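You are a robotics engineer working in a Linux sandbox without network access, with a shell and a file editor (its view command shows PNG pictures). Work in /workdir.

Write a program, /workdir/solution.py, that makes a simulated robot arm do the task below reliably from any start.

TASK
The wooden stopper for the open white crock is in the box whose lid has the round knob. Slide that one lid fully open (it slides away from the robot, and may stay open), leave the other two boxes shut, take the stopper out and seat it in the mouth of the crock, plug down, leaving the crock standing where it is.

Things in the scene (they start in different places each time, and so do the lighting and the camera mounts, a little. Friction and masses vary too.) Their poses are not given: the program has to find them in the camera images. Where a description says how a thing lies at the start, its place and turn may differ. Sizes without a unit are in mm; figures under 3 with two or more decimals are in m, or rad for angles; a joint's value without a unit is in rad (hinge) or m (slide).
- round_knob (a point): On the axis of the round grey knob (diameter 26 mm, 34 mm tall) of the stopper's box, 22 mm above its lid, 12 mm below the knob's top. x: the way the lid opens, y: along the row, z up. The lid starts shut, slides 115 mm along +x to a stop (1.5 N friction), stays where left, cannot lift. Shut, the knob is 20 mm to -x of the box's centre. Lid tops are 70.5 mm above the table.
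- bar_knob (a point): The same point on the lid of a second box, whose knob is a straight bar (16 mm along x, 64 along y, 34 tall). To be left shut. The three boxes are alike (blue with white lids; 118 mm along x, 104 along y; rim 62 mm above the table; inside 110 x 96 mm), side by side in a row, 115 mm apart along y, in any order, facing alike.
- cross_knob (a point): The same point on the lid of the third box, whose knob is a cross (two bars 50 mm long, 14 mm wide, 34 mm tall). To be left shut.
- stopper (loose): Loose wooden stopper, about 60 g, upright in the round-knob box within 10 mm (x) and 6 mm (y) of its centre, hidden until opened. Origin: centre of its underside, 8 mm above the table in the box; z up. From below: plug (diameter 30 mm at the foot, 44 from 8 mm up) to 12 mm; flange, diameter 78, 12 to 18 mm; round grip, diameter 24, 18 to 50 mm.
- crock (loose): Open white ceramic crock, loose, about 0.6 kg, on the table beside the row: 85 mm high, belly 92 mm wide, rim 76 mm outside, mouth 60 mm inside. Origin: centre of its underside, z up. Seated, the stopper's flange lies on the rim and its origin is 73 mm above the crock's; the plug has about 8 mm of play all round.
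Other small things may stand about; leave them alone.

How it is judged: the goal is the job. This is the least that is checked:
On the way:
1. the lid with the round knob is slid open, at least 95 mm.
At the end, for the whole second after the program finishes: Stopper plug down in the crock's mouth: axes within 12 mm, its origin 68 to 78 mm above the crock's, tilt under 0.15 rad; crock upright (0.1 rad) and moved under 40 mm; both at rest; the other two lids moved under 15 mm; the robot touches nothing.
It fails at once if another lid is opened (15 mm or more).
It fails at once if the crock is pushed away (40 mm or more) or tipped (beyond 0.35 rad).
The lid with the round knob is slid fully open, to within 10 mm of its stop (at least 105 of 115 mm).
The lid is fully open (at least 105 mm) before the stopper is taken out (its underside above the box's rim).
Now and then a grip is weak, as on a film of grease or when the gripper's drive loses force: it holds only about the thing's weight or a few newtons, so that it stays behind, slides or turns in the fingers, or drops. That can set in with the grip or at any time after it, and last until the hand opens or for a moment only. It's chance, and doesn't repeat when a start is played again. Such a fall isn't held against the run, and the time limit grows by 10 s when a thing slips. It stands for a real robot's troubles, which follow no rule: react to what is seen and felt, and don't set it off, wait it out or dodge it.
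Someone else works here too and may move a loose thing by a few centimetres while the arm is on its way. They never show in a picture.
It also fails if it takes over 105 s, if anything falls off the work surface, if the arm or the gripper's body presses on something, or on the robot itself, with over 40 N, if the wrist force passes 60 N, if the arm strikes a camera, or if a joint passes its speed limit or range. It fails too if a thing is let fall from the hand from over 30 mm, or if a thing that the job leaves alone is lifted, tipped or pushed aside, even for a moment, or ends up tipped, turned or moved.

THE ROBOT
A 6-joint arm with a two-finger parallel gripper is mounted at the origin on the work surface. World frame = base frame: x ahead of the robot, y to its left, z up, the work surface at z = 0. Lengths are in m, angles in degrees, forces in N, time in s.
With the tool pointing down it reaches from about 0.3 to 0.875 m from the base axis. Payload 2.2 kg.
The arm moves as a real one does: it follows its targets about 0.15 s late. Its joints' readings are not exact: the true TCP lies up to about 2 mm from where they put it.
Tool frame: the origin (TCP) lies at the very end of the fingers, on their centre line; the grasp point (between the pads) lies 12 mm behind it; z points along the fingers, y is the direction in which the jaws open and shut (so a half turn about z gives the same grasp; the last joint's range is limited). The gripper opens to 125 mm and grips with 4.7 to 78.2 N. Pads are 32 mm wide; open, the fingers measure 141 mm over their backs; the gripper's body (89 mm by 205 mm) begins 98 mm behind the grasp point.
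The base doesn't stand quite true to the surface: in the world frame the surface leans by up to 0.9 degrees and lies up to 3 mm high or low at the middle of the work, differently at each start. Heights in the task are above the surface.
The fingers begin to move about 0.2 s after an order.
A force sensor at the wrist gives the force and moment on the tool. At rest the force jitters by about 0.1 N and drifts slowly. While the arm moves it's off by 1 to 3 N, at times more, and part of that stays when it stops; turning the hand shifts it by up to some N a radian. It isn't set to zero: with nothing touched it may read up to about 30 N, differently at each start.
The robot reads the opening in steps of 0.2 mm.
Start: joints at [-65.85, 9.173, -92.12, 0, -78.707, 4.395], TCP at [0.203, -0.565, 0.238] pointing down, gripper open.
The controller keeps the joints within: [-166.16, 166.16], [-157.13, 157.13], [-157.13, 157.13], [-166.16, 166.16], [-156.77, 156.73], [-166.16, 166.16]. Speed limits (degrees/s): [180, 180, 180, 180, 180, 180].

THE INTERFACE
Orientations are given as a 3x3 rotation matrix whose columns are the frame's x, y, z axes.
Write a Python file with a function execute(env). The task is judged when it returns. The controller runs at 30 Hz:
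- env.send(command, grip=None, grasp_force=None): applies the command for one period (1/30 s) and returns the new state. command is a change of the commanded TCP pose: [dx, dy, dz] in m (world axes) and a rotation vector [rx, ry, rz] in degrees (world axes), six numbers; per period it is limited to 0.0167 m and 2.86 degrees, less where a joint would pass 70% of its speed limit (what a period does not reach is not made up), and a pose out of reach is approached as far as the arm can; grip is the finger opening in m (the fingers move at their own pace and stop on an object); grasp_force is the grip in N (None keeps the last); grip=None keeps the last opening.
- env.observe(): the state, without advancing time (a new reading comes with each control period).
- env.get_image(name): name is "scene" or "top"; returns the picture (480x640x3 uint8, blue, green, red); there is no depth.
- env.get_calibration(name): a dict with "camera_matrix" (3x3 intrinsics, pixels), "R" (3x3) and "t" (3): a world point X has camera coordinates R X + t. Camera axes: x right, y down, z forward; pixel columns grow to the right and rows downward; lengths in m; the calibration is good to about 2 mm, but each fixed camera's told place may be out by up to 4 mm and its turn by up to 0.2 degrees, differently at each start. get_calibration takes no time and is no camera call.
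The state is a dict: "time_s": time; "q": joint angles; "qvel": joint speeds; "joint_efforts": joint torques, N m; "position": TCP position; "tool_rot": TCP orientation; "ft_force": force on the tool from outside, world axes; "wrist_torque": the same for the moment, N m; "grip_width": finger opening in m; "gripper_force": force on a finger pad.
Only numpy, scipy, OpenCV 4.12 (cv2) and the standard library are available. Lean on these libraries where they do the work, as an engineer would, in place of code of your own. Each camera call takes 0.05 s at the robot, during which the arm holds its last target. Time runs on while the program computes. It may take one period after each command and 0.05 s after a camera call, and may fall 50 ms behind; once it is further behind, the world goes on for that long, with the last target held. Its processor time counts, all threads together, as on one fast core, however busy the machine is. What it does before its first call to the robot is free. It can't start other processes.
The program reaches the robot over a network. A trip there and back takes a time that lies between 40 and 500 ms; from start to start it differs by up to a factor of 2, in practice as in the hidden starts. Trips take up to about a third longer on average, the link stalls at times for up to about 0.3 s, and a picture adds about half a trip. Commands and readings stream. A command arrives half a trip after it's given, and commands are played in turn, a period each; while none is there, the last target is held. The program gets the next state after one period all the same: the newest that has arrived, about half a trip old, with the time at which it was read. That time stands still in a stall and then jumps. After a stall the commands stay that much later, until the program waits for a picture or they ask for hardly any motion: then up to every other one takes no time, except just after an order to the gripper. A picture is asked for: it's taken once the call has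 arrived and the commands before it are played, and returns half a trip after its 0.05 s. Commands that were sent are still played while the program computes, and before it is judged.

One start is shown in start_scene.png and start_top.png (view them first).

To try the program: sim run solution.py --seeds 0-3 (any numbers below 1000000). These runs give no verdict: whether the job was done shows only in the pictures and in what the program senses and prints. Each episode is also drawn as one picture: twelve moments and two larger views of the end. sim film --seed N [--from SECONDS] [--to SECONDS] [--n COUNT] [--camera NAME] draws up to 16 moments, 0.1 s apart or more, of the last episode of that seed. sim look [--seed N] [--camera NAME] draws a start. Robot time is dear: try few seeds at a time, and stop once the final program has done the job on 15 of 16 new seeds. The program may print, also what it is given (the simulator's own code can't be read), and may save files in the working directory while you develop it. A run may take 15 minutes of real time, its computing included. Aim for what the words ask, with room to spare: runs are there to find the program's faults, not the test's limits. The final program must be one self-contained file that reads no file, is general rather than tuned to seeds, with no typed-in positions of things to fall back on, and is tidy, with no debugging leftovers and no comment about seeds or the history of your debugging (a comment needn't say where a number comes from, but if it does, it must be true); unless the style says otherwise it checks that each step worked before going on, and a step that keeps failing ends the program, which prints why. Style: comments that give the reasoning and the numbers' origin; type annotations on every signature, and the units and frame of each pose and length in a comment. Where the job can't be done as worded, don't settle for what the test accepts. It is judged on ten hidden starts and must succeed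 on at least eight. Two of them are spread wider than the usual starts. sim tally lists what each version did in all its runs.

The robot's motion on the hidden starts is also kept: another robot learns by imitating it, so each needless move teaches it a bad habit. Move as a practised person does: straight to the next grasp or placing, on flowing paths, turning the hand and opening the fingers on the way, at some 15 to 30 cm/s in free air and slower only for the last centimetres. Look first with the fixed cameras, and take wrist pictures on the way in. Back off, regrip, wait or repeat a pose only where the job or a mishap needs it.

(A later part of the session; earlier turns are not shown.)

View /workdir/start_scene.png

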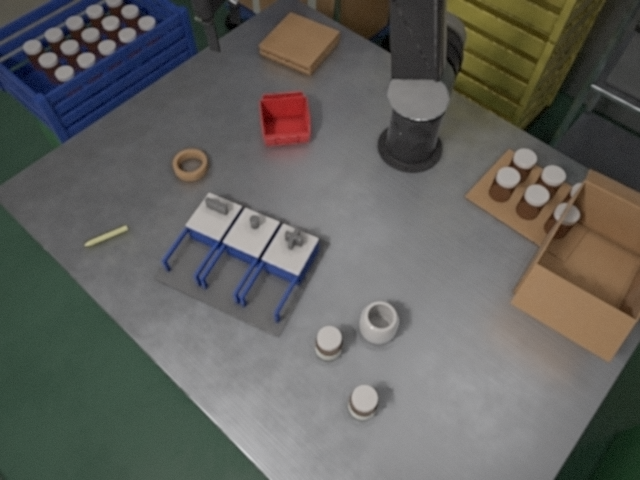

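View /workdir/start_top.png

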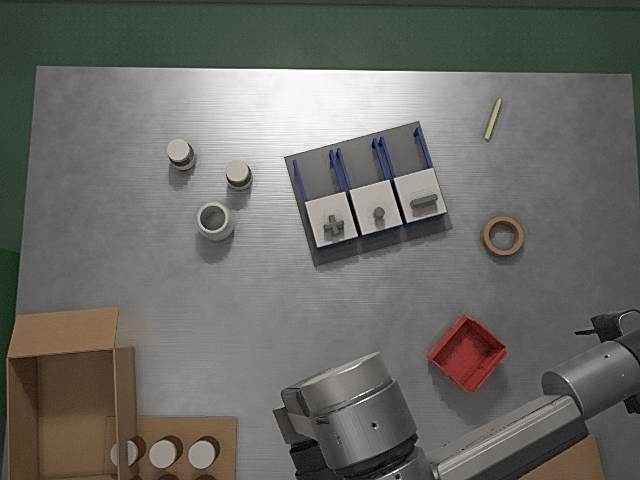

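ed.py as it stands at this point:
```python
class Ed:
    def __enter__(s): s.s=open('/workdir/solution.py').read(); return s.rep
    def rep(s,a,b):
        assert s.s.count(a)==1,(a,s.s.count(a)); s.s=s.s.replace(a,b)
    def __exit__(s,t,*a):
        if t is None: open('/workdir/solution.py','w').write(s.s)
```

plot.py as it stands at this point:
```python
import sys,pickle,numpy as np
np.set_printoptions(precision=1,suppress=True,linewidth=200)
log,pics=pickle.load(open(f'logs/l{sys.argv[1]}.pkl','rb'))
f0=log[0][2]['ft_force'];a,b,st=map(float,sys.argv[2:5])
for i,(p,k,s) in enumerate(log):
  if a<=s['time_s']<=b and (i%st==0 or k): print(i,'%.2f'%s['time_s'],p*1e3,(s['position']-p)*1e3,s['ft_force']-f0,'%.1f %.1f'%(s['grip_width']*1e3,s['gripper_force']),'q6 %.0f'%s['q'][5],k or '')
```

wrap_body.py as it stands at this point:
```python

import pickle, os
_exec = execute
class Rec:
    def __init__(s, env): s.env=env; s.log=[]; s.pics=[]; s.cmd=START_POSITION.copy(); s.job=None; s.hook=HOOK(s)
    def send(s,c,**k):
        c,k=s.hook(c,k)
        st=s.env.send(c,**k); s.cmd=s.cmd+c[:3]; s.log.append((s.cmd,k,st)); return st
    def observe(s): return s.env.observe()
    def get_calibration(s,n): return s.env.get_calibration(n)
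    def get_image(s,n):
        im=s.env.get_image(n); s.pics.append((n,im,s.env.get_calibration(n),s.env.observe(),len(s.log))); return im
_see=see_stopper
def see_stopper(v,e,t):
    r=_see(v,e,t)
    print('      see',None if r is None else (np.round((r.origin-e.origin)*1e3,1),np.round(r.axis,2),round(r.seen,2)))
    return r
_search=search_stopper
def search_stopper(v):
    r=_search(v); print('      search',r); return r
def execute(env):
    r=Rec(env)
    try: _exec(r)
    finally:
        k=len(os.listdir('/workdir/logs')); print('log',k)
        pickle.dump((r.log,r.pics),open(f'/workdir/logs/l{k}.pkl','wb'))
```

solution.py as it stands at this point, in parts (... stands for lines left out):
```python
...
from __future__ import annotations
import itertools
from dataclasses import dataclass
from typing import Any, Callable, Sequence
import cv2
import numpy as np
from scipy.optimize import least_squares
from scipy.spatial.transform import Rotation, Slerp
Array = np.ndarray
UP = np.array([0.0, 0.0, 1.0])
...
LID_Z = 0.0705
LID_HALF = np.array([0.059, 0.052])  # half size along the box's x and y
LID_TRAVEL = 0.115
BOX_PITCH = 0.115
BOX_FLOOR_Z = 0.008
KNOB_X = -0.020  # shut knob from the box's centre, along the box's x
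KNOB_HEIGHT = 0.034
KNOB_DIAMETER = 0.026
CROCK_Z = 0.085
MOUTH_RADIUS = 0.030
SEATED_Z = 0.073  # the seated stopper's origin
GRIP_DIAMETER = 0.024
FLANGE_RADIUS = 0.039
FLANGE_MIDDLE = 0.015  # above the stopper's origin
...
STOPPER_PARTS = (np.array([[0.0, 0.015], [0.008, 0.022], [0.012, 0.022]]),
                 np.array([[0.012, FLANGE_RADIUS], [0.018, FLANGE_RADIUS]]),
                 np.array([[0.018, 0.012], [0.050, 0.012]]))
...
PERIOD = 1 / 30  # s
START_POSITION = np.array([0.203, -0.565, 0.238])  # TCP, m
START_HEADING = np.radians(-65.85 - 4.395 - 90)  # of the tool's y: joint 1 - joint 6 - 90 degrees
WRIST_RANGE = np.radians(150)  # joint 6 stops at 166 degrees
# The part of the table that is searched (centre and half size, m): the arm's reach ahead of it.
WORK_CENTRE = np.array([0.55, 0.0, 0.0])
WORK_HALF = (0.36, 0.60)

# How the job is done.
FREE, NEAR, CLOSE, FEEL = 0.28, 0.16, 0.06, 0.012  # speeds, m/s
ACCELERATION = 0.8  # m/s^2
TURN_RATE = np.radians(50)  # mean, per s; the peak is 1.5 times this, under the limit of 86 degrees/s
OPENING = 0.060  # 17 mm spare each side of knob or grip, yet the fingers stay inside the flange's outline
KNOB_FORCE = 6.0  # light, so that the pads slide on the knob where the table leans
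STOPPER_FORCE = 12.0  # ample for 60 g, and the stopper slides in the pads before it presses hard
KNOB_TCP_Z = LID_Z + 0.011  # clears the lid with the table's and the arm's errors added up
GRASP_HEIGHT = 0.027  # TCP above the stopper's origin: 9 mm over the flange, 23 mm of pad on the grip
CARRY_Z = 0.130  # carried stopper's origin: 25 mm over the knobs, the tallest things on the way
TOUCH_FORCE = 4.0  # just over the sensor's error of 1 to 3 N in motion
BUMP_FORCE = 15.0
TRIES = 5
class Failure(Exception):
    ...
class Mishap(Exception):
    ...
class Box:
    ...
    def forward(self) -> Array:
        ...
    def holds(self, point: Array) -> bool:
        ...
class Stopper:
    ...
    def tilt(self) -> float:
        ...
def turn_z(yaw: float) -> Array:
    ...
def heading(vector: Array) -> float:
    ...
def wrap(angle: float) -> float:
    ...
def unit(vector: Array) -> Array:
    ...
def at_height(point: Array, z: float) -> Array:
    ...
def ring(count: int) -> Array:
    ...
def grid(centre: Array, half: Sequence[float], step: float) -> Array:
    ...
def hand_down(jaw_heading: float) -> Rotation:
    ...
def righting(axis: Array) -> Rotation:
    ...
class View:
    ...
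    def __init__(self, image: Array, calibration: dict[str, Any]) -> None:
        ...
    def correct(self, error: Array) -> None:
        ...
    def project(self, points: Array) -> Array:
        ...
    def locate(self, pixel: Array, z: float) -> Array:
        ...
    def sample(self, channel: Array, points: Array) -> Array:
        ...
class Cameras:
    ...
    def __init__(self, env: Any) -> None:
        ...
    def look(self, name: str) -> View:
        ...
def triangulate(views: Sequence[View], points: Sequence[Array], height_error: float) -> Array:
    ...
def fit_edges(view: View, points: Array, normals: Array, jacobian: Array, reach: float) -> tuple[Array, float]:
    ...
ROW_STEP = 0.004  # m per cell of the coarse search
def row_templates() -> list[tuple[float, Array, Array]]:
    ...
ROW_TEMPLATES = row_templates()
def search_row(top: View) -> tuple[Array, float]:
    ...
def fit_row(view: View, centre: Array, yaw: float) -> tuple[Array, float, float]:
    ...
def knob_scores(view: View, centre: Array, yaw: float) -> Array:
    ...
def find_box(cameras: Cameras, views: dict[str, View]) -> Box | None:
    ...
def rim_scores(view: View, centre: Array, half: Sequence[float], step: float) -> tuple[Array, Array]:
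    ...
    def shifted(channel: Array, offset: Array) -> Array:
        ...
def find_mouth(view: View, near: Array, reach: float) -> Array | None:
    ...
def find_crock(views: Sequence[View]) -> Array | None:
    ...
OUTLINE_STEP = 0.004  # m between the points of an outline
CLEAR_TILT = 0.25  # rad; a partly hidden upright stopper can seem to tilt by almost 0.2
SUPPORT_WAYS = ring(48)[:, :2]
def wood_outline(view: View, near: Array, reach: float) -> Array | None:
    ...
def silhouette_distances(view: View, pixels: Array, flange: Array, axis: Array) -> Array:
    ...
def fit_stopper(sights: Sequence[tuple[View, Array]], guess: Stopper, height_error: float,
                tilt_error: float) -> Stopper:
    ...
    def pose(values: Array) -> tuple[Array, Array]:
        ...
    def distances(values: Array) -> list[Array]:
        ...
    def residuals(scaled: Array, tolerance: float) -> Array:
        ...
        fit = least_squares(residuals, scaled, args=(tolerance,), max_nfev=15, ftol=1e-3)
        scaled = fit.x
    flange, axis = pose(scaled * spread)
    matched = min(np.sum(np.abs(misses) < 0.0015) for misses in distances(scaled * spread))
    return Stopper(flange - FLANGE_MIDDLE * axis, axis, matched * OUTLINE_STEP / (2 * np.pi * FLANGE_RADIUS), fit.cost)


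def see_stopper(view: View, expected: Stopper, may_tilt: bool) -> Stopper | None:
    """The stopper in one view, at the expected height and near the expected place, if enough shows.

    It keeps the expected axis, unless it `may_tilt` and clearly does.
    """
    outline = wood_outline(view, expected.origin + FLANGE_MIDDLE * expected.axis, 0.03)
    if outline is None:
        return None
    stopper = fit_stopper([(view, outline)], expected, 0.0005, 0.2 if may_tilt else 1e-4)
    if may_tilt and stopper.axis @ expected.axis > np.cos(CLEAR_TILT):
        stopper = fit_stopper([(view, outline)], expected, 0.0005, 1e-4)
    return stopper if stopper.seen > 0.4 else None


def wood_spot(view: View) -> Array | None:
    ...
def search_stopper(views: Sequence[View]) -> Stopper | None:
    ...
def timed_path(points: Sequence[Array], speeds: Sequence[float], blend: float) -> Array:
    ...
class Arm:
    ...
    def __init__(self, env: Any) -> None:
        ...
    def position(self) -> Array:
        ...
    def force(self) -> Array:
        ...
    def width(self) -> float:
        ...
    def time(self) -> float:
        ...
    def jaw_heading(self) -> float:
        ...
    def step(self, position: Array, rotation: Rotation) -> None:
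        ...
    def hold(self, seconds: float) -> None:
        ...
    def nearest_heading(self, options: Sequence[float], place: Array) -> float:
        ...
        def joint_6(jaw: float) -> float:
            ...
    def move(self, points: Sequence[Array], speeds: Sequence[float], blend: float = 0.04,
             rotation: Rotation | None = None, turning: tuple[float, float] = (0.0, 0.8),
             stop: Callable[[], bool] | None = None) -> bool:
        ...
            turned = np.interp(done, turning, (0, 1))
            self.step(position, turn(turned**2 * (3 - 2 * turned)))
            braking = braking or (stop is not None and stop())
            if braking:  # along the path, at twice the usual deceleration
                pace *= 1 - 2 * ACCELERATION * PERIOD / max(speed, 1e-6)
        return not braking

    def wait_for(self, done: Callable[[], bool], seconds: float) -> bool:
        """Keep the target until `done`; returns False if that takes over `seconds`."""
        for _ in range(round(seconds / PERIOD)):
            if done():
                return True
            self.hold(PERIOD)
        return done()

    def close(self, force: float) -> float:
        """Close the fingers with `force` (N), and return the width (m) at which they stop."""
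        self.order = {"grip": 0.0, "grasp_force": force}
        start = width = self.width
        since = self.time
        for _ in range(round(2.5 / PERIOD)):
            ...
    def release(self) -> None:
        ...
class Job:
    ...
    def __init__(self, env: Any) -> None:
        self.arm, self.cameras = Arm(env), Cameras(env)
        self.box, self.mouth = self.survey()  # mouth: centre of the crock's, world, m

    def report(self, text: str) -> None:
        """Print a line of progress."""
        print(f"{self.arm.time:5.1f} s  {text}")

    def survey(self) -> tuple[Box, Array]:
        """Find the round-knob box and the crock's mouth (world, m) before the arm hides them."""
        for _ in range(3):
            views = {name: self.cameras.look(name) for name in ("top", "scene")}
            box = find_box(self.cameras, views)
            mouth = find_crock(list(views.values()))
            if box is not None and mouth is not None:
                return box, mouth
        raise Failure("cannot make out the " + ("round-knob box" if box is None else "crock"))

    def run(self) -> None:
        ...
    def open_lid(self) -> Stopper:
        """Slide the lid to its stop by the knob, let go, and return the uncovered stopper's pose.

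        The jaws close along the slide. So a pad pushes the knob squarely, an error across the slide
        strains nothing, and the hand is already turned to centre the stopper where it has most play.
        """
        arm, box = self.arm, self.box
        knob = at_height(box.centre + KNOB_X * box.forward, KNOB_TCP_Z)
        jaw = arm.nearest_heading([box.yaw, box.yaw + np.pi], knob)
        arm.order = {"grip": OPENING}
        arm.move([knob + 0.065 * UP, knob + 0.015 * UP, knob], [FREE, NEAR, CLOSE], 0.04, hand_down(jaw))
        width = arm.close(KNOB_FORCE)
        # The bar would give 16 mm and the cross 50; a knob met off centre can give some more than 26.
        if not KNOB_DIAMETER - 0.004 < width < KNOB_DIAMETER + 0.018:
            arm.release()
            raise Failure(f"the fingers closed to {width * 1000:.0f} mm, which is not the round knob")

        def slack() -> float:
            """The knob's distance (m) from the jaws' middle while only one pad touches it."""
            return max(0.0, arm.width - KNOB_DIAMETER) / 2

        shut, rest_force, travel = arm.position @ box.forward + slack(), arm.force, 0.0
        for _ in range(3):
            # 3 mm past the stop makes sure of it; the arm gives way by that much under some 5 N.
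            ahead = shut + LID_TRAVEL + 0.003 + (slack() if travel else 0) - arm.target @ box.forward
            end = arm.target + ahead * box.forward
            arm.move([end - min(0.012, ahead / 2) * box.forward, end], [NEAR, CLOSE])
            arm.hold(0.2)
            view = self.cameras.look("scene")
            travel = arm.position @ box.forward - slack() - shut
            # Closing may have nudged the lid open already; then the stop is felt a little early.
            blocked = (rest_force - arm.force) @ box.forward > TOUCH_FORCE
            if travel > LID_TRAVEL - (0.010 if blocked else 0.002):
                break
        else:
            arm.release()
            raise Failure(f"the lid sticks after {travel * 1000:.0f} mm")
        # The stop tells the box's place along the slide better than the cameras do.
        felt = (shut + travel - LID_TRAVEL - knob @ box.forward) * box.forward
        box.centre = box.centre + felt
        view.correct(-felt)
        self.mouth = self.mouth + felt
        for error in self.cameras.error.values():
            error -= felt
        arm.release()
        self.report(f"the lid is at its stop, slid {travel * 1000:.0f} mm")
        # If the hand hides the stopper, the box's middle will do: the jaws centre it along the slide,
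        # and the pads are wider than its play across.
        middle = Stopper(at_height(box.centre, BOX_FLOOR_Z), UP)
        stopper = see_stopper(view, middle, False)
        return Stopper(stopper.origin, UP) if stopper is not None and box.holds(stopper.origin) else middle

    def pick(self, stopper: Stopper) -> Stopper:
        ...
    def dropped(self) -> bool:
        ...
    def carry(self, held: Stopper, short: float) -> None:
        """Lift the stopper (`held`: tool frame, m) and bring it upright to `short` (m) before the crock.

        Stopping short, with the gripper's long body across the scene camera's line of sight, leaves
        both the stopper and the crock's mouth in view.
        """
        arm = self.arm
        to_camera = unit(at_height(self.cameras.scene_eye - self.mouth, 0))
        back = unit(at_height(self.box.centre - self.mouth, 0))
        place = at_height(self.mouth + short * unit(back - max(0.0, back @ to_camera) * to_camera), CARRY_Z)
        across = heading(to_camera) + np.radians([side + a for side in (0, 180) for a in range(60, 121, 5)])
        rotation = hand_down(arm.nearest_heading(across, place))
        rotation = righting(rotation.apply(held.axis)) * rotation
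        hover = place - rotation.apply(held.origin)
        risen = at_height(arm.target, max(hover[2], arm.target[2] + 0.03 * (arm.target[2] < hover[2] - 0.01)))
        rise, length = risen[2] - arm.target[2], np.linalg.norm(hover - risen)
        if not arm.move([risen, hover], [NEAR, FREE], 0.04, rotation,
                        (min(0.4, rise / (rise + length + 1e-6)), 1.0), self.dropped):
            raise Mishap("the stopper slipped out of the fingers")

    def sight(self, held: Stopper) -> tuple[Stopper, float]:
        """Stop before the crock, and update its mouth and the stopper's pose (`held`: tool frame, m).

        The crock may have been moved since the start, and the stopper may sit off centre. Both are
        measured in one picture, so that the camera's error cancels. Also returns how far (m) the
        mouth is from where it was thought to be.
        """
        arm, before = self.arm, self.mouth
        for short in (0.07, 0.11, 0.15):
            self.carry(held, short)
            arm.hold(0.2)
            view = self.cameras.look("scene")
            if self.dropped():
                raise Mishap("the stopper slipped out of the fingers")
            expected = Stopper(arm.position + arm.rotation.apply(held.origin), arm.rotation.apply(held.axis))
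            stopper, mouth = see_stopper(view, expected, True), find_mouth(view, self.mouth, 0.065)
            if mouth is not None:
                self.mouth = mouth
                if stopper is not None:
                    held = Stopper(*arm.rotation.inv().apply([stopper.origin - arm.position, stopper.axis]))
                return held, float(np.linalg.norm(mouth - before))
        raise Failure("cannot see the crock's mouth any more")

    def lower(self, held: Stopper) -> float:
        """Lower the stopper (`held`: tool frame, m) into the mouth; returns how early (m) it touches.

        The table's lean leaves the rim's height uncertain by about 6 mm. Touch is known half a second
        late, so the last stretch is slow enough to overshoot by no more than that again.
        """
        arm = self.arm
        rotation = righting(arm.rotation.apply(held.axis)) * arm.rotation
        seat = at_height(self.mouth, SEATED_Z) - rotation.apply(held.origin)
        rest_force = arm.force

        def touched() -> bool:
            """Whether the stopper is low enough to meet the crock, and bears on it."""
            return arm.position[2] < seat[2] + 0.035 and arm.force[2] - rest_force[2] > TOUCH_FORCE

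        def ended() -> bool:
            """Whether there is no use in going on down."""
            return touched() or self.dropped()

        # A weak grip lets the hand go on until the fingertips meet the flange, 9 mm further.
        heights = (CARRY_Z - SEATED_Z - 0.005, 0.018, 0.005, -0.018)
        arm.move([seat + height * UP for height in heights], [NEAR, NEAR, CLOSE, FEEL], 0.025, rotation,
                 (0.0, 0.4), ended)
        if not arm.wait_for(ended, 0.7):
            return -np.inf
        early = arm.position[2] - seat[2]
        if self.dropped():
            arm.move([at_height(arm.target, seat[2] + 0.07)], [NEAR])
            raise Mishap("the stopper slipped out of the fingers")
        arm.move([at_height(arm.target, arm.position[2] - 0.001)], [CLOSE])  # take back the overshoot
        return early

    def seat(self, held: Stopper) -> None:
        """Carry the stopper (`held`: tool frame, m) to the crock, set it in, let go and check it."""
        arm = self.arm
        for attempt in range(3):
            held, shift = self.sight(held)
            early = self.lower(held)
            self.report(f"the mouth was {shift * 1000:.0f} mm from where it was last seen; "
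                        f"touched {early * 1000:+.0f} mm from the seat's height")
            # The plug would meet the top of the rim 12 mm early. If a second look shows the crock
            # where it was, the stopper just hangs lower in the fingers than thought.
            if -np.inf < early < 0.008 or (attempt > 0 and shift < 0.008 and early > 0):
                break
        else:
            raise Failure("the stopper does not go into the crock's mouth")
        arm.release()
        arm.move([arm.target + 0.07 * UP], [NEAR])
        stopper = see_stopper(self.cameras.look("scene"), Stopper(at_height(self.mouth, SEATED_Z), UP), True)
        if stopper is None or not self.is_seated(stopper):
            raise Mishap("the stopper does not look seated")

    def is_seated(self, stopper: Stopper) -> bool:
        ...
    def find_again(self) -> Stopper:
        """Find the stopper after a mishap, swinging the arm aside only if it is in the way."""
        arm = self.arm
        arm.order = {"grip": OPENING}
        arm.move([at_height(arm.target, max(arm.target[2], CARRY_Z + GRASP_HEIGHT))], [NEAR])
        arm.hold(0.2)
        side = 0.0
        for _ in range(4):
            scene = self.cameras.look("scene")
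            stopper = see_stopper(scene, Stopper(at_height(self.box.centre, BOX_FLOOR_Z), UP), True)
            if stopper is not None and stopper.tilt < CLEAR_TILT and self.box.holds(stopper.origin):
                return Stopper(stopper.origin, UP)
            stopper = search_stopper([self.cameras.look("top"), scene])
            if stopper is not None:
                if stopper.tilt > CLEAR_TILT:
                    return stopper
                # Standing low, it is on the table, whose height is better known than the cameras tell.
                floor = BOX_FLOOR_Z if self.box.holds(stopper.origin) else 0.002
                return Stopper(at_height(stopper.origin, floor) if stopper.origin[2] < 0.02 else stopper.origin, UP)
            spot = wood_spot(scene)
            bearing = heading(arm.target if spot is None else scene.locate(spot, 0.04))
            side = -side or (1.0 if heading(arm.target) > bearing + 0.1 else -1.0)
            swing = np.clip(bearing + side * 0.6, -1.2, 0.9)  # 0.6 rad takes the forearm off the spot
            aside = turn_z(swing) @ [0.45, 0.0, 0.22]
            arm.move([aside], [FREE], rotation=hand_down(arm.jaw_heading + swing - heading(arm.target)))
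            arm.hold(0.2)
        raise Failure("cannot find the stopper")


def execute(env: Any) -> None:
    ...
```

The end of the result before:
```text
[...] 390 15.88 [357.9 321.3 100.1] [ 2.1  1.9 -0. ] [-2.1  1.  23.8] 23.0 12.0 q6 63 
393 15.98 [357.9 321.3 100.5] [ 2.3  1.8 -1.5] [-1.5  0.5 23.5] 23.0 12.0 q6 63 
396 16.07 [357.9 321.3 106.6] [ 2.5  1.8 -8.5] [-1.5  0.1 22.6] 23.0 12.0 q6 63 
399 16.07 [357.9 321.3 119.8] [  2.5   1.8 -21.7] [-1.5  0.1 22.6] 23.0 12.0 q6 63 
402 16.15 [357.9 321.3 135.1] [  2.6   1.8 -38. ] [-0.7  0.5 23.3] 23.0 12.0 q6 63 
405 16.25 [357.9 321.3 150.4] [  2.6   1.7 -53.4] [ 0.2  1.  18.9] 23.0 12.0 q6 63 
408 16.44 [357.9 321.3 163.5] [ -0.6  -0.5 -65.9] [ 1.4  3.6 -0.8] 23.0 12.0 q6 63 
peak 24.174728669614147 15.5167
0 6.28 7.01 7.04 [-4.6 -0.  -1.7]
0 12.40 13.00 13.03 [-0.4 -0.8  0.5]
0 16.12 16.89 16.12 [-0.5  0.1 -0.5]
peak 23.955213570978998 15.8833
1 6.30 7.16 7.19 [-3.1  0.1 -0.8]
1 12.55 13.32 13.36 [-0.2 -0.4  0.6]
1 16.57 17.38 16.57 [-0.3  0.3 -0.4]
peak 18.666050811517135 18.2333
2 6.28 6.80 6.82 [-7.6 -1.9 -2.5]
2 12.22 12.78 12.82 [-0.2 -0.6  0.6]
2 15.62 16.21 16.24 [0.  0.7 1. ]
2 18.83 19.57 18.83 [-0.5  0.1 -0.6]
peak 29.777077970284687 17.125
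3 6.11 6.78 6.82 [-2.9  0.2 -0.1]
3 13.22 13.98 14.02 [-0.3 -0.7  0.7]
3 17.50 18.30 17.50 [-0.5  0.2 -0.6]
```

```bash
cd /workdir; python3 - <<'E'
from ed import Ed
with Ed() as rep:
    rep('''def see_stopper(view: View, expected: Stopper, may_tilt: bool) -> Stopper | None:
    """The stopper in one view, at the expected height and near the expected place, if enough shows.

    It keeps the expected axis, unless it `may_tilt` and clearly does.
    """
    outline = wood_outline(view, expected.origin + FLANGE_MIDDLE * expected.axis, 0.03)
''','''def see_stopper(view: View, near: Array, least_seen: float) -> Stopper | None:
    """The upright stopper with its origin near `near` (world, m), if `least_seen` of its outline fits.

    One view cannot tell height or tilt, so the height is taken from `near`.
    """
    outline = wood_outline(view, near + FLANGE_MIDDLE * UP, 0.03)
''')
    rep('''    stopper = fit_stopper([(view, outline)], expected, 0.0005, 0.2 if may_tilt else 1e-4)
    if may_tilt and stopper.axis @ expected.axis > np.cos(CLEAR_TILT):
        stopper = fit_stopper([(view, outline)], expected, 0.0005, 1e-4)
    return stopper if stopper.seen > 0.4 else None
''','''    stopper = fit_stopper([(view, outline)], Stopper(near, UP), 1e-6, 1e-6)
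    return Stopper(stopper.origin, UP) if stopper.seen > least_seen else None
''')
    rep('''        middle = Stopper(at_height(box.centre, BOX_FLOOR_Z), UP)
        stopper = see_stopper(view, middle, False)
        return Stopper(stopper.origin, UP) if stopper is not None and box.holds(stopper.origin) else middle
''','''        middle = at_height(box.centre, BOX_FLOOR_Z)
        stopper = see_stopper(view, middle, 0.3)
        return stopper if stopper is not None and box.holds(stopper.origin) else Stopper(middle, UP)
''')
    rep("range(60, 121, 5)","range(70, 111, 5)")
    rep('''            arm.hold(0.2)
            view = self.cameras.look("scene")
            if self.dropped():
                raise Mishap("the stopper slipped out of the fingers")
            expected = Stopper(arm.position + arm.rotation.apply(held.origin), arm.rotation.apply(held.axis))
            stopper, mouth = see_stopper(view, expected, True), find_mouth(view, self.mouth, 0.065)
''','''            view = self.look_at_rest()
            if self.dropped():
                raise Mishap("the stopper slipped out of the fingers")
            stopper = see_stopper(view, arm.target + arm.rotation.apply(held.origin), 0.35)
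            mouth = find_mouth(view, self.mouth, 0.065)
''')
    rep("[stopper.origin - arm.position, stopper.axis]","[stopper.origin - arm.target, stopper.axis]")
    rep('''            arm.hold(0.2)
            view = self.cameras.look("scene")
            travel''','''            view = self.look_at_rest()
            travel''')
    rep('''    def survey(self)''','''    def look_at_rest(self) -> View:
        """A scene picture, taken once the arm has made up its lag of 0.15 s."""
        self.arm.hold(0.17)
        return self.cameras.look("scene")

    def survey(self)''')
    rep('''        late, so the last stretch is slow enough to overshoot by no more than that again.
        """
        arm = self.arm
        rotation = righting(arm.rotation.apply(held.axis)) * arm.rotation
        seat = at_height(self.mouth, SEATED_Z) - rotation.apply(held.origin)
''','''        late, so below the expected height the target leads the reading by no more than that again:
        about 20 N at most, however slow the link.
        """
        arm = self.arm
        seat = at_height(self.mouth, SEATED_Z) - arm.rotation.apply(held.origin)
''')
    rep('''        # A weak grip lets the hand go on until the fingertips meet the flange, 9 mm further.
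        heights = (CARRY_Z - SEATED_Z - 0.005, 0.018, 0.005, -0.018)
        arm.move([seat + height * UP for height in heights], [NEAR, NEAR, CLOSE, FEEL], 0.025, rotation,
                 (0.0, 0.4), ended)
        if not arm.wait_for(ended, 0.7):
            return -np.inf
        early = arm.position[2] - seat[2]
        if self.dropped():
            arm.move([at_height(arm.target, seat[2] + 0.07)], [NEAR])
            raise Mishap("the stopper slipped out of the fingers")
        arm.move([at_height(arm.target, arm.position[2] - 0.001)], [CLOSE])  # take back the overshoot
        return early
''','''        heights = (CARRY_Z - SEATED_Z - 0.005, 0.018, 0.007, 0.002)
        arm.move([seat + height * UP for height in heights], [NEAR, NEAR, CLOSE, FEEL], 0.025, stop=ended)
        # A weak grip lets the hand go on until the fingertips meet the flange, 9 mm further.
        lowest = seat[2] - 0.020
        for _ in range(round(4.0 / PERIOD)):
            if ended():
                break
            z = max(arm.target[2] - FEEL * PERIOD, arm.position[2] - 0.006, lowest)
            arm.step(at_height(arm.target, min(z, arm.target[2])), arm.rotation)
        if self.dropped():
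            raise Mishap("the stopper slipped out of the fingers")
        if not touched():
            return -np.inf
        contact = arm.position[2]
        arm.move([at_height(arm.target, contact + 0.001)], [CLOSE])  # take the pressure off
        return contact - seat[2]
''')
    rep('''    def wait_for(self, done: Callable[[], bool], seconds: float) -> bool:
        """Keep the target until `done`; returns False if that takes over `seconds`."""
        for _ in range(round(seconds / PERIOD)):
            if done():
                return True
            self.hold(PERIOD)
        return done()

''','')
    rep("0.06, 0.012  #","0.06, 0.014  #")
    rep('see_stopper(self.cameras.look("scene"), Stopper(at_height(self.mouth, SEATED_Z), UP), True)','see_stopper(self.cameras.look("scene"), at_height(self.mouth, SEATED_Z), 0.55)')
    rep('''        arm.hold(0.2)
        side = 0.0
        for _ in range(4):
            scene = self.cameras.look("scene")
            stopper = see_stopper(scene, Stopper(at_height(self.box.centre, BOX_FLOOR_Z), UP), True)
            if stopper is not None and stopper.tilt < CLEAR_TILT and self.box.holds(stopper.origin):
                return Stopper(stopper.origin, UP)
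''','''        side = 0.0
        for _ in range(4):
            scene = self.look_at_rest()
            stopper = see_stopper(scene, at_height(self.box.centre, BOX_FLOOR_Z), 0.45)
            if stopper is not None and self.box.holds(stopper.origin):
                return stopper
''')
    rep('''heading(arm.target)))
            arm.hold(0.2)
''','''heading(arm.target)))
''')
s=open('wrap_body.py').read().replace("np.round((r.origin-e.origin)*1e3,1),np.round(r.axis,2),round(r.seen,2))","np.round((r.origin-e)*1e3,1).tolist())").replace("_search=search","""_fit=fit_stopper
def fit_stopper(*a):
    r=_fit(*a)
    if len(a[0])==1: print('      seen %.2f'%r.seen,end='')
    return r
_search=search""")
open('wrap_body.py','w').write(s)
E
cat > drophook.py <<'E'
def HOOK(s):
    st={'n':None,'done':False,'t':None}
    def hook(c,k):
        if k.get('grasp_force')==STOPPER_FORCE and st['n'] is None:
            st['n']=s.cmd.copy(); st['d']=DIST[int(abs(s.cmd[0])*1e6)%len(DIST)]
        if st['n'] is not None and st['t'] is None and np.linalg.norm((s.cmd-st['n'])[:2])+s.cmd[2]-st['n'][2]>st['d']:
            st['t']=0; print('INJECT',st['d']); return c,{'grip':0.036}
        if st['t'] is not None and st['t']<7:
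            st['t']+=1
            if st['t']==7: return c,{'grip':0.0}
        return c,k
    return hook
DIST=[0.003,0.06,0.16,0.22,0.30,0.36]
E
cat solution.py drophook.py wrap_body.py > devdrop.py; sim run devdrop.py --seeds 5-10
```

```text
seed 5: ran (24.58 s, 0.12 s of it while the program computed)
  peaks (forces smoothed over 0.04 s; joint_speed as a share of its limit): {'wrist_N': 20.69, 'joint_speed': 0.19}
  printed:
      7.3 s  the lid is at its stop, slid 115 mm
          seen 0.42      see [-4.5, 0.4, 0.0]
     10.1 s  the stopper is gripped
    INJECT 0.36
     12.9 s  the stopper slipped out of the fingers
          see None
          search Stopper(origin=array([0.49766399, 0.21344408, 0.01051914]), axis=array([0.02288231, 0.02148886, 0.99950719]), seen=np.float64(0.9957386183185247), cost=np.float64(16.719113283920425))
     17.1 s  the stopper is gripped
          seen 0.80      see [-3.7, -1.9, -0.0]
     21.6 s  the mouth was 5 mm from where it was last seen; touched +5 mm from the seat's height
          seen 0.90      see [-2.9, -0.1, -0.0]
     23.1 s  the stopper is seated
    log 5
seed 6: ran (31.94 s, 0.57 s of it while the program computed)
  peaks (forces smoothed over 0.04 s; joint_speed as a share of its limit): {'wrist_N': 23.98, 'joint_speed': 0.24}
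  printed:
      7.8 s  the lid is at its stop, slid 115 mm
          seen 0.38      see [-9.5, 1.3, 0.0]
     10.6 s  the stopper is gripped
    INJECT 0.06
     12.2 s  the stopper slipped out of the fingers
          seen 0.51      see [-1.7, -0.0, 0.0]
     16.4 s  the stopper is gripped
     18.0 s  the stopper slipped out of the fingers
          seen 0.39      see None
          search Stopper(origin=array([ 0.55447958, -0.06096032,  0.01851195]), axis=array([-0.17852056, -0.08936746,  0.97986931]), seen=np.float64(0.4570603493921097), cost=np.float64(55.33513657295921))
     23.3 s  the stopper is gripped
          seen 0.60      see [-0.2, -4.2, 0.0]
     28.8 s  the mouth was 2 mm from where it was last seen; touched +3 mm from the seat's height
          seen 0.87      see [-3.1, 0.9, -0.0]
     30.4 s  the stopper is seated
    log 8
seed 7: ran (23.2 s, 0.65 s of it while the program computed)
  peaks (forces smoothed over 0.04 s; joint_speed as a share of its limit): {'wrist_N': 25.24, 'joint_speed': 0.32}
  printed:
      7.1 s  the lid is at its stop, slid 115 mm
          seen 0.54      see [1.9, 2.4, -0.0]
      9.6 s  the stopper is gripped
    INJECT 0.22
     12.3 s  the stopper slipped out of the fingers
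          see None
          search Stopper(origin=array([0.48888386, 0.08279248, 0.00365552]), axis=array([-1.94803584e-04,  1.18208910e-02,  9.99930112e-01]), seen=np.float64(0.5876490206469983), cost=np.float64(90.72332603598873))
     16.1 s  the stopper is gripped
          seen 0.72      see [0.7, -0.9, -0.0]
     20.3 s  the mouth was 1 mm from where it was last seen; touched +3 mm from the seat's height
          seen 0.93      see [-4.2, -1.0, 0.0]
     21.7 s  the stopper is seated
    log 4
seed 8: ran (21.22 s, 0.09 s of it while the program computed)
  peaks (forces smoothed over 0.04 s; joint_speed as a share of its limit): {'wrist_N': 21.13, 'joint_speed': 0.54}
  printed:
      7.0 s  the lid is at its stop, slid 114 mm
          seen 0.29      see None
      9.5 s  the stopper is gripped
    INJECT 0.06
     10.4 s  the stopper slipped out of the fingers
          seen 0.51      see [-3.2, -2.3, -0.0]
     13.3 s  the stopper is gripped
          seen 0.72      see [3.8, -0.9, 0.0]
     18.3 s  the mouth was 0 mm from where it was last seen; touched +0 mm from the seat's height
          seen 0.96      see [0.9, 3.1, -0.0]
     19.8 s  the stopper is seated
    log 6
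seed 9: ran (24.82 s, 0.15 s of it while the program computed)
  peaks (forces smoothed over 0.04 s; joint_speed as a share of its limit): {'wrist_N': 22.65, 'joint_speed': 0.21}
  printed:
      6.6 s  the lid is at its stop, slid 113 mm
          seen 0.39      see [-0.4, -7.5, 0.0]
      9.2 s  the stopper is gripped
    INJECT 0.06
     10.9 s  the stopper slipped out of the fingers
          seen 0.46      see [-0.7, -6.8, -0.0]
     14.7 s  the stopper is gripped
          seen 0.78      see [-5.5, -2.1, -0.0]
     21.8 s  the mouth was 1 mm from where it was last seen; touched -3 mm from the seat's height
          seen 0.90      see [4.6, 3.6, -0.0]
     23.3 s  the stopper is seated
    log 9
seed 10: ran (15.24 s, 0.87 s of it while the program computed)
  peaks (forces smoothed over 0.04 s; joint_speed as a share of its limit): {'wrist_N': 13.36, 'joint_speed': 0.46}
  printed:
      7.2 s  the lid is at its stop, slid 115 mm
          seen 0.52      see [-9.8, 0.6, 0.0]
      9.7 s  the stopper is gripped
    INJECT 0.16
     11.7 s  the stopper slipped out of the fingers
          seen 0.11      see None
          search Stopper(origin=array([ 0.60486242, -0.02476674,  0.09286715]), axis=array([ 0.26908862, -0.89064317, -0.36653248]), seen=np.float64(0.522354685019554), cost=np.float64(50.49453930759414))
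    Stopped: the stopper lies on its grip, where the fingers cannot get at it
    log 7
seed 5 drawn, picture: /workdir/pics/film_27_5.png
seed 6 drawn, picture: /workdir/pics/film_27_6.png
seed 7 drawn, picture: /workdir/pics/film_27_7.png
seed 8 drawn, picture: /workdir/pics/film_27_8.png
seed 9 drawn, picture: /workdir/pics/film_27_9.png
seed 10 drawn, picture: /workdir/pics/film_27_10.png
6 run
```

View /workdir/pics/film_27_10.png

```bash
cd /workdir; sim film --seed 6 --from 16 --to 24 --n 16; python3 plot.py 8 15.5 18.5 3;  python3 plot.py 9 17.5 22 4
```

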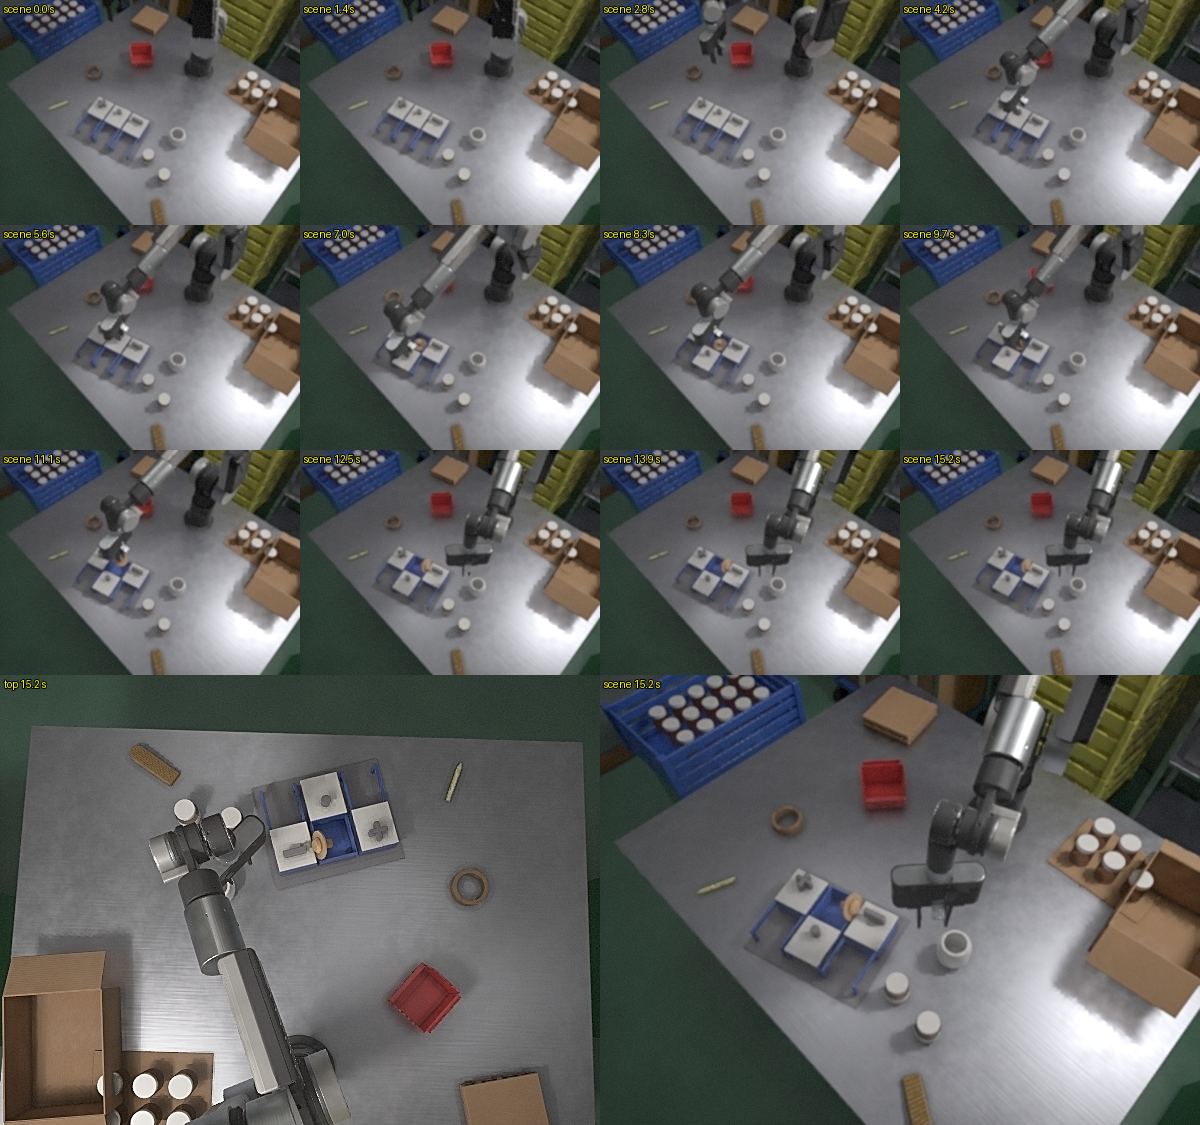

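```text
picture: /workdir/pics/part_0_6.png
372 15.57 [547.1 -72.6  35. ] [-0.3  0.7 39.2] [-1.2  0.8 -1.5] 60.1 0.0 q6 60 
375 15.66 [547.1 -72.6  35. ] [-1.3  0.7 27.5] [-0.3  0.7 -1.3] 60.1 0.0 q6 60 
378 15.76 [547.1 -72.6  35. ] [-0.5  0.5 20.2] [-0.4 -0.1 -0.8] 60.1 0.0 q6 61 
381 15.84 [547.1 -72.6  35. ] [ 0.5  0.5 15.6] [-0.1 -0.4 -0.4] 60.1 0.0 q6 61 
384 15.94 [547.1 -72.6  35. ] [0.5 0.4 9.6] [-1.3 -0.1  0.1] 60.1 0.0 q6 61 
387 16.10 [547.1 -72.6  35. ] [-0.7  0.3  1.6] [-1.4  0.5 -0.5] 60.1 0.0 q6 61 
390 16.22 [547.1 -72.6  35. ] [-0.   0.3  0.9] [-0.3  0.   0.3] 56.9 0.0 q6 61 
393 16.32 [547.1 -72.6  35. ] [0.1 0.3 0.9] [-0.4  0.1 -0.3] 34.5 0.0 q6 61 
396 16.40 [547.1 -72.6  35. ] [0.2 0.4 0.9] [0.1 0.7 0.2] 23.0 12.0 q6 61 
399 16.50 [547.1 -72.6  36.8] [ 0.3  0.3 -0.8] [-0.5  0.3  0.1] 23.0 12.0 q6 61 
402 16.62 [547.1 -72.6  46.1] [  0.2   0.3 -10.2] [-0.4  0.3  0.8] 23.0 12.0 q6 61 
405 16.72 [547.1 -72.6  61.6] [  0.2   0.3 -25.7] [-0.4  0.3  1.4] 23.0 12.0 q6 61 
408 16.80 [547.1 -72.6  77.5] [  0.3   0.3 -41.7] [-0.5  0.5  1.8] 23.0 12.0 q6 61 
411 16.82 [547.1 -72.6  93.5] [  0.3   0.3 -57.7] [-0.5  0.6  2.2] 23.0 12.0 q6 61 
414 16.93 [547.1 -72.6 109.5] [  0.3   0.3 -73.6] [-0.1  0.5  2.6] 23.0 12.0 q6 61 
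417 17.05 [546.9 -72.2 125.4] [  0.5  -0.1 -89.6] [-0.2  0.5  2.2] 23.0 12.0 q6 61 
420 17.20 [544.3 -68.3 140.6] [ -2.   -3.7 -98.5] [-1.4  0.1 -3. ] 23.0 12.0 q6 61 
423 17.31 [538.5 -59.5 151.4] [  6.7 -12.7 -92.3] [-0.6  0.8 -1. ] 23.0 12.0 q6 61 
426 17.41 [528.9 -45.  156.7] [ 19.5 -27.3 -81.4] [ 0.1  1.7 -0.4] 23.0 12.0 q6 61 
429 17.42 [514.8 -23.6 157. ] [ 33.7 -48.7 -80.8] [-0.6  0.9 -0. ] 23.0 12.0 q6 61 
432 17.46 [499.4  -0.3 157. ] [ 49.6 -72.1 -76.7] [-0.4  0.   0.1] 23.0 12.0 q6 61 
435 17.56 [484.1  23.  157. ] [ 62.1 -95.2 -71.9] [ 0.4  0.  -3.4] 23.0 12.0 q6 61 
438 17.72 [468.7  46.4 157. ] [  77.8 -118.6  -50.4] [ 0.9  0.1 -0.9] 23.0 5.8 q6 61 
441 17.82 [453.3  69.7 157. ] [  93.9 -141.9  -33.7] [-0.4  0.8 -0. ] 15.4 0.0 q6 60 
444 17.95 [443.8  84.1 157. ] [  99.8 -151.4  -14.4] [-0.6 -1.2 -0.2] 1.0 0.0 q6 58 
447 18.07 [442.3  86.3 157. ] [  95.8 -142.    -1.5] [ 0.5 -0.8  2.9] 0.4 0.0 q6 55 {'grip': 0.06}
450 18.17 [442.3  86.3 157. ] [  84.7 -125.1    2.3] [-0.7 -3.6 -0.1] 0.4 0.0 q6 52 
444 17.57 [456.6 246.4 157. ] [   4.2 -167.9    1.2] [-0.1  1.  -1.1] 23.0 12.0 q6 36 
448 17.71 [456.1 260.3 157. ] [   3.2 -146.8    1.4] [-0.5  0.7 -2. ] 23.0 12.0 q6 35 
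452 17.85 [456.1 262.1 157. ] [   1.7 -109.8    1.3] [ 0.3  2.4 -2.3] 23.0 12.0 q6 35 
456 18.62 [456.1 262.6 157. ] [-0.5 -1.1  0.6] [-0.8  2.6 -0.8] 23.0 12.0 q6 36 
460 18.78 [456.5 272.9 156.2] [ -0.5 -11.2   1.3] [-0.6  2.5 -0.8] 23.0 12.0 q6 36 
464 18.91 [457.2 293.4 154.8] [ -1.3 -31.4   2.7] [-0.8  3.  -0.7] 23.0 12.0 q6 36 
468 19.04 [458.  314.4 153.1] [ -2.  -52.1   4.4] [-0.9  2.7 -0.7] 23.0 12.0 q6 36 
472 19.16 [458.5 330.3 145.3] [ -2.7 -67.7  12.1] [-1.4  1.9 -0.8] 23.0 12.0 q6 36 
476 19.31 [458.6 333.5 130. ] [ -2.3 -63.   27.1] [-0.4  1.8  0.8] 23.0 12.0 q6 36 
480 19.39 [458.6 333.5 118.6] [ -1.7 -52.3  37.8] [-0.6  1.7  0.6] 23.0 12.0 q6 37 
484 19.50 [458.6 333.5 110.7] [ -1.2 -35.8  44.3] [-0.4  3.1 -0.9] 23.0 12.0 q6 39 
488 19.70 [458.6 333.5 106.7] [ 0.  -7.1 41.6] [-0.4  4.3 -0.5] 23.0 12.0 q6 41 
492 19.80 [458.6 333.5 104.9] [-0.  -1.1 34.4] [-0.7  4.3 -0.4] 23.0 12.0 q6 41 
496 19.98 [458.6 333.5 103. ] [-0.1 -0.2 19.1] [-1.6  3.  -0.6] 23.0 12.0 q6 41 
500 20.07 [458.6 333.5 102. ] [ 0.1  0.  14.2] [-0.5  3.  -1.4] 23.0 12.0 q6 41 
504 20.20 [458.6 333.5 102. ] [-0.  -0.1  7.6] [-0.4  2.7 -1.1] 23.0 12.0 q6 41 
508 20.37 [458.6 333.5 101.1] [0.4 0.2 5.6] [-1.   3.1 -0.6] 23.0 12.0 q6 41 
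512 20.51 [458.6 333.5  99.2] [0.2 0.3 5.3] [-0.5  2.5 -0.6] 23.0 12.0 q6 41 
516 20.63 [458.6 333.5  97.4] [-0.1  0.2  5.6] [-0.5  2.8 -0.8] 23.0 12.0 q6 41 
520 20.73 [458.6 333.5  96.7] [-0.1  0.2  6. ] [-0.9  3.  -0.7] 23.0 12.0 q6 41 
524 20.85 [458.6 333.5  96.7] [0.1 0.4 5.9] [-0.7  3.1 -0.3] 23.0 12.0 q6 41 
528 21.03 [458.6 333.5  96.1] [-0.2  0.3  4.2] [-0.7  2.4 -0.8] 23.0 12.0 q6 41 
532 21.18 [458.6 333.5  94.2] [-0.2  0.3  4.1] [-1.   2.9 -1.1] 23.0 12.0 q6 41 
536 21.31 [458.6 333.5  92.4] [-0.2  0.3  5.1] [-1.1  2.5 -0. ] 23.0 12.0 q6 41 
540 21.43 [458.6 333.5  91.4] [-0.1  0.4  6. ] [-1.2  2.5  0.3] 23.0 12.0 q6 41 
544 21.56 [458.6 333.5  91.4] [0.1 0.5 5.9] [-1.4  2.5  2. ] 23.0 12.0 q6 41 
548 21.68 [458.6 333.5  92.9] [0.3 0.6 4.2] [-2.8  1.8  9.6] 23.0 12.0 q6 41 
552 21.83 [458.6 333.5  98.2] [ 0.8  0.9 -1.2] [-4.7  1.  18.4] 23.0 12.0 q6 41 
553 21.87 [458.6 333.5  98.2] [ 1.1  1.1 -1.3] [-4.5  0.7 19.7] 23.0 12.0 q6 41 {'grip': 0.06}
556 21.90 [458.6 333.5  98.2] [ 1.3  1.2 -1.3] [-4.4  0.7 20.7] 23.0 12.0 q6 41 
560 21.98 [458.6 333.5  99.8] [ 1.4  1.2 -3. ] [-5.4  0.1 21.4] 23.0 12.0 q6 41
```

View /workdir/pics/part_0_6.png

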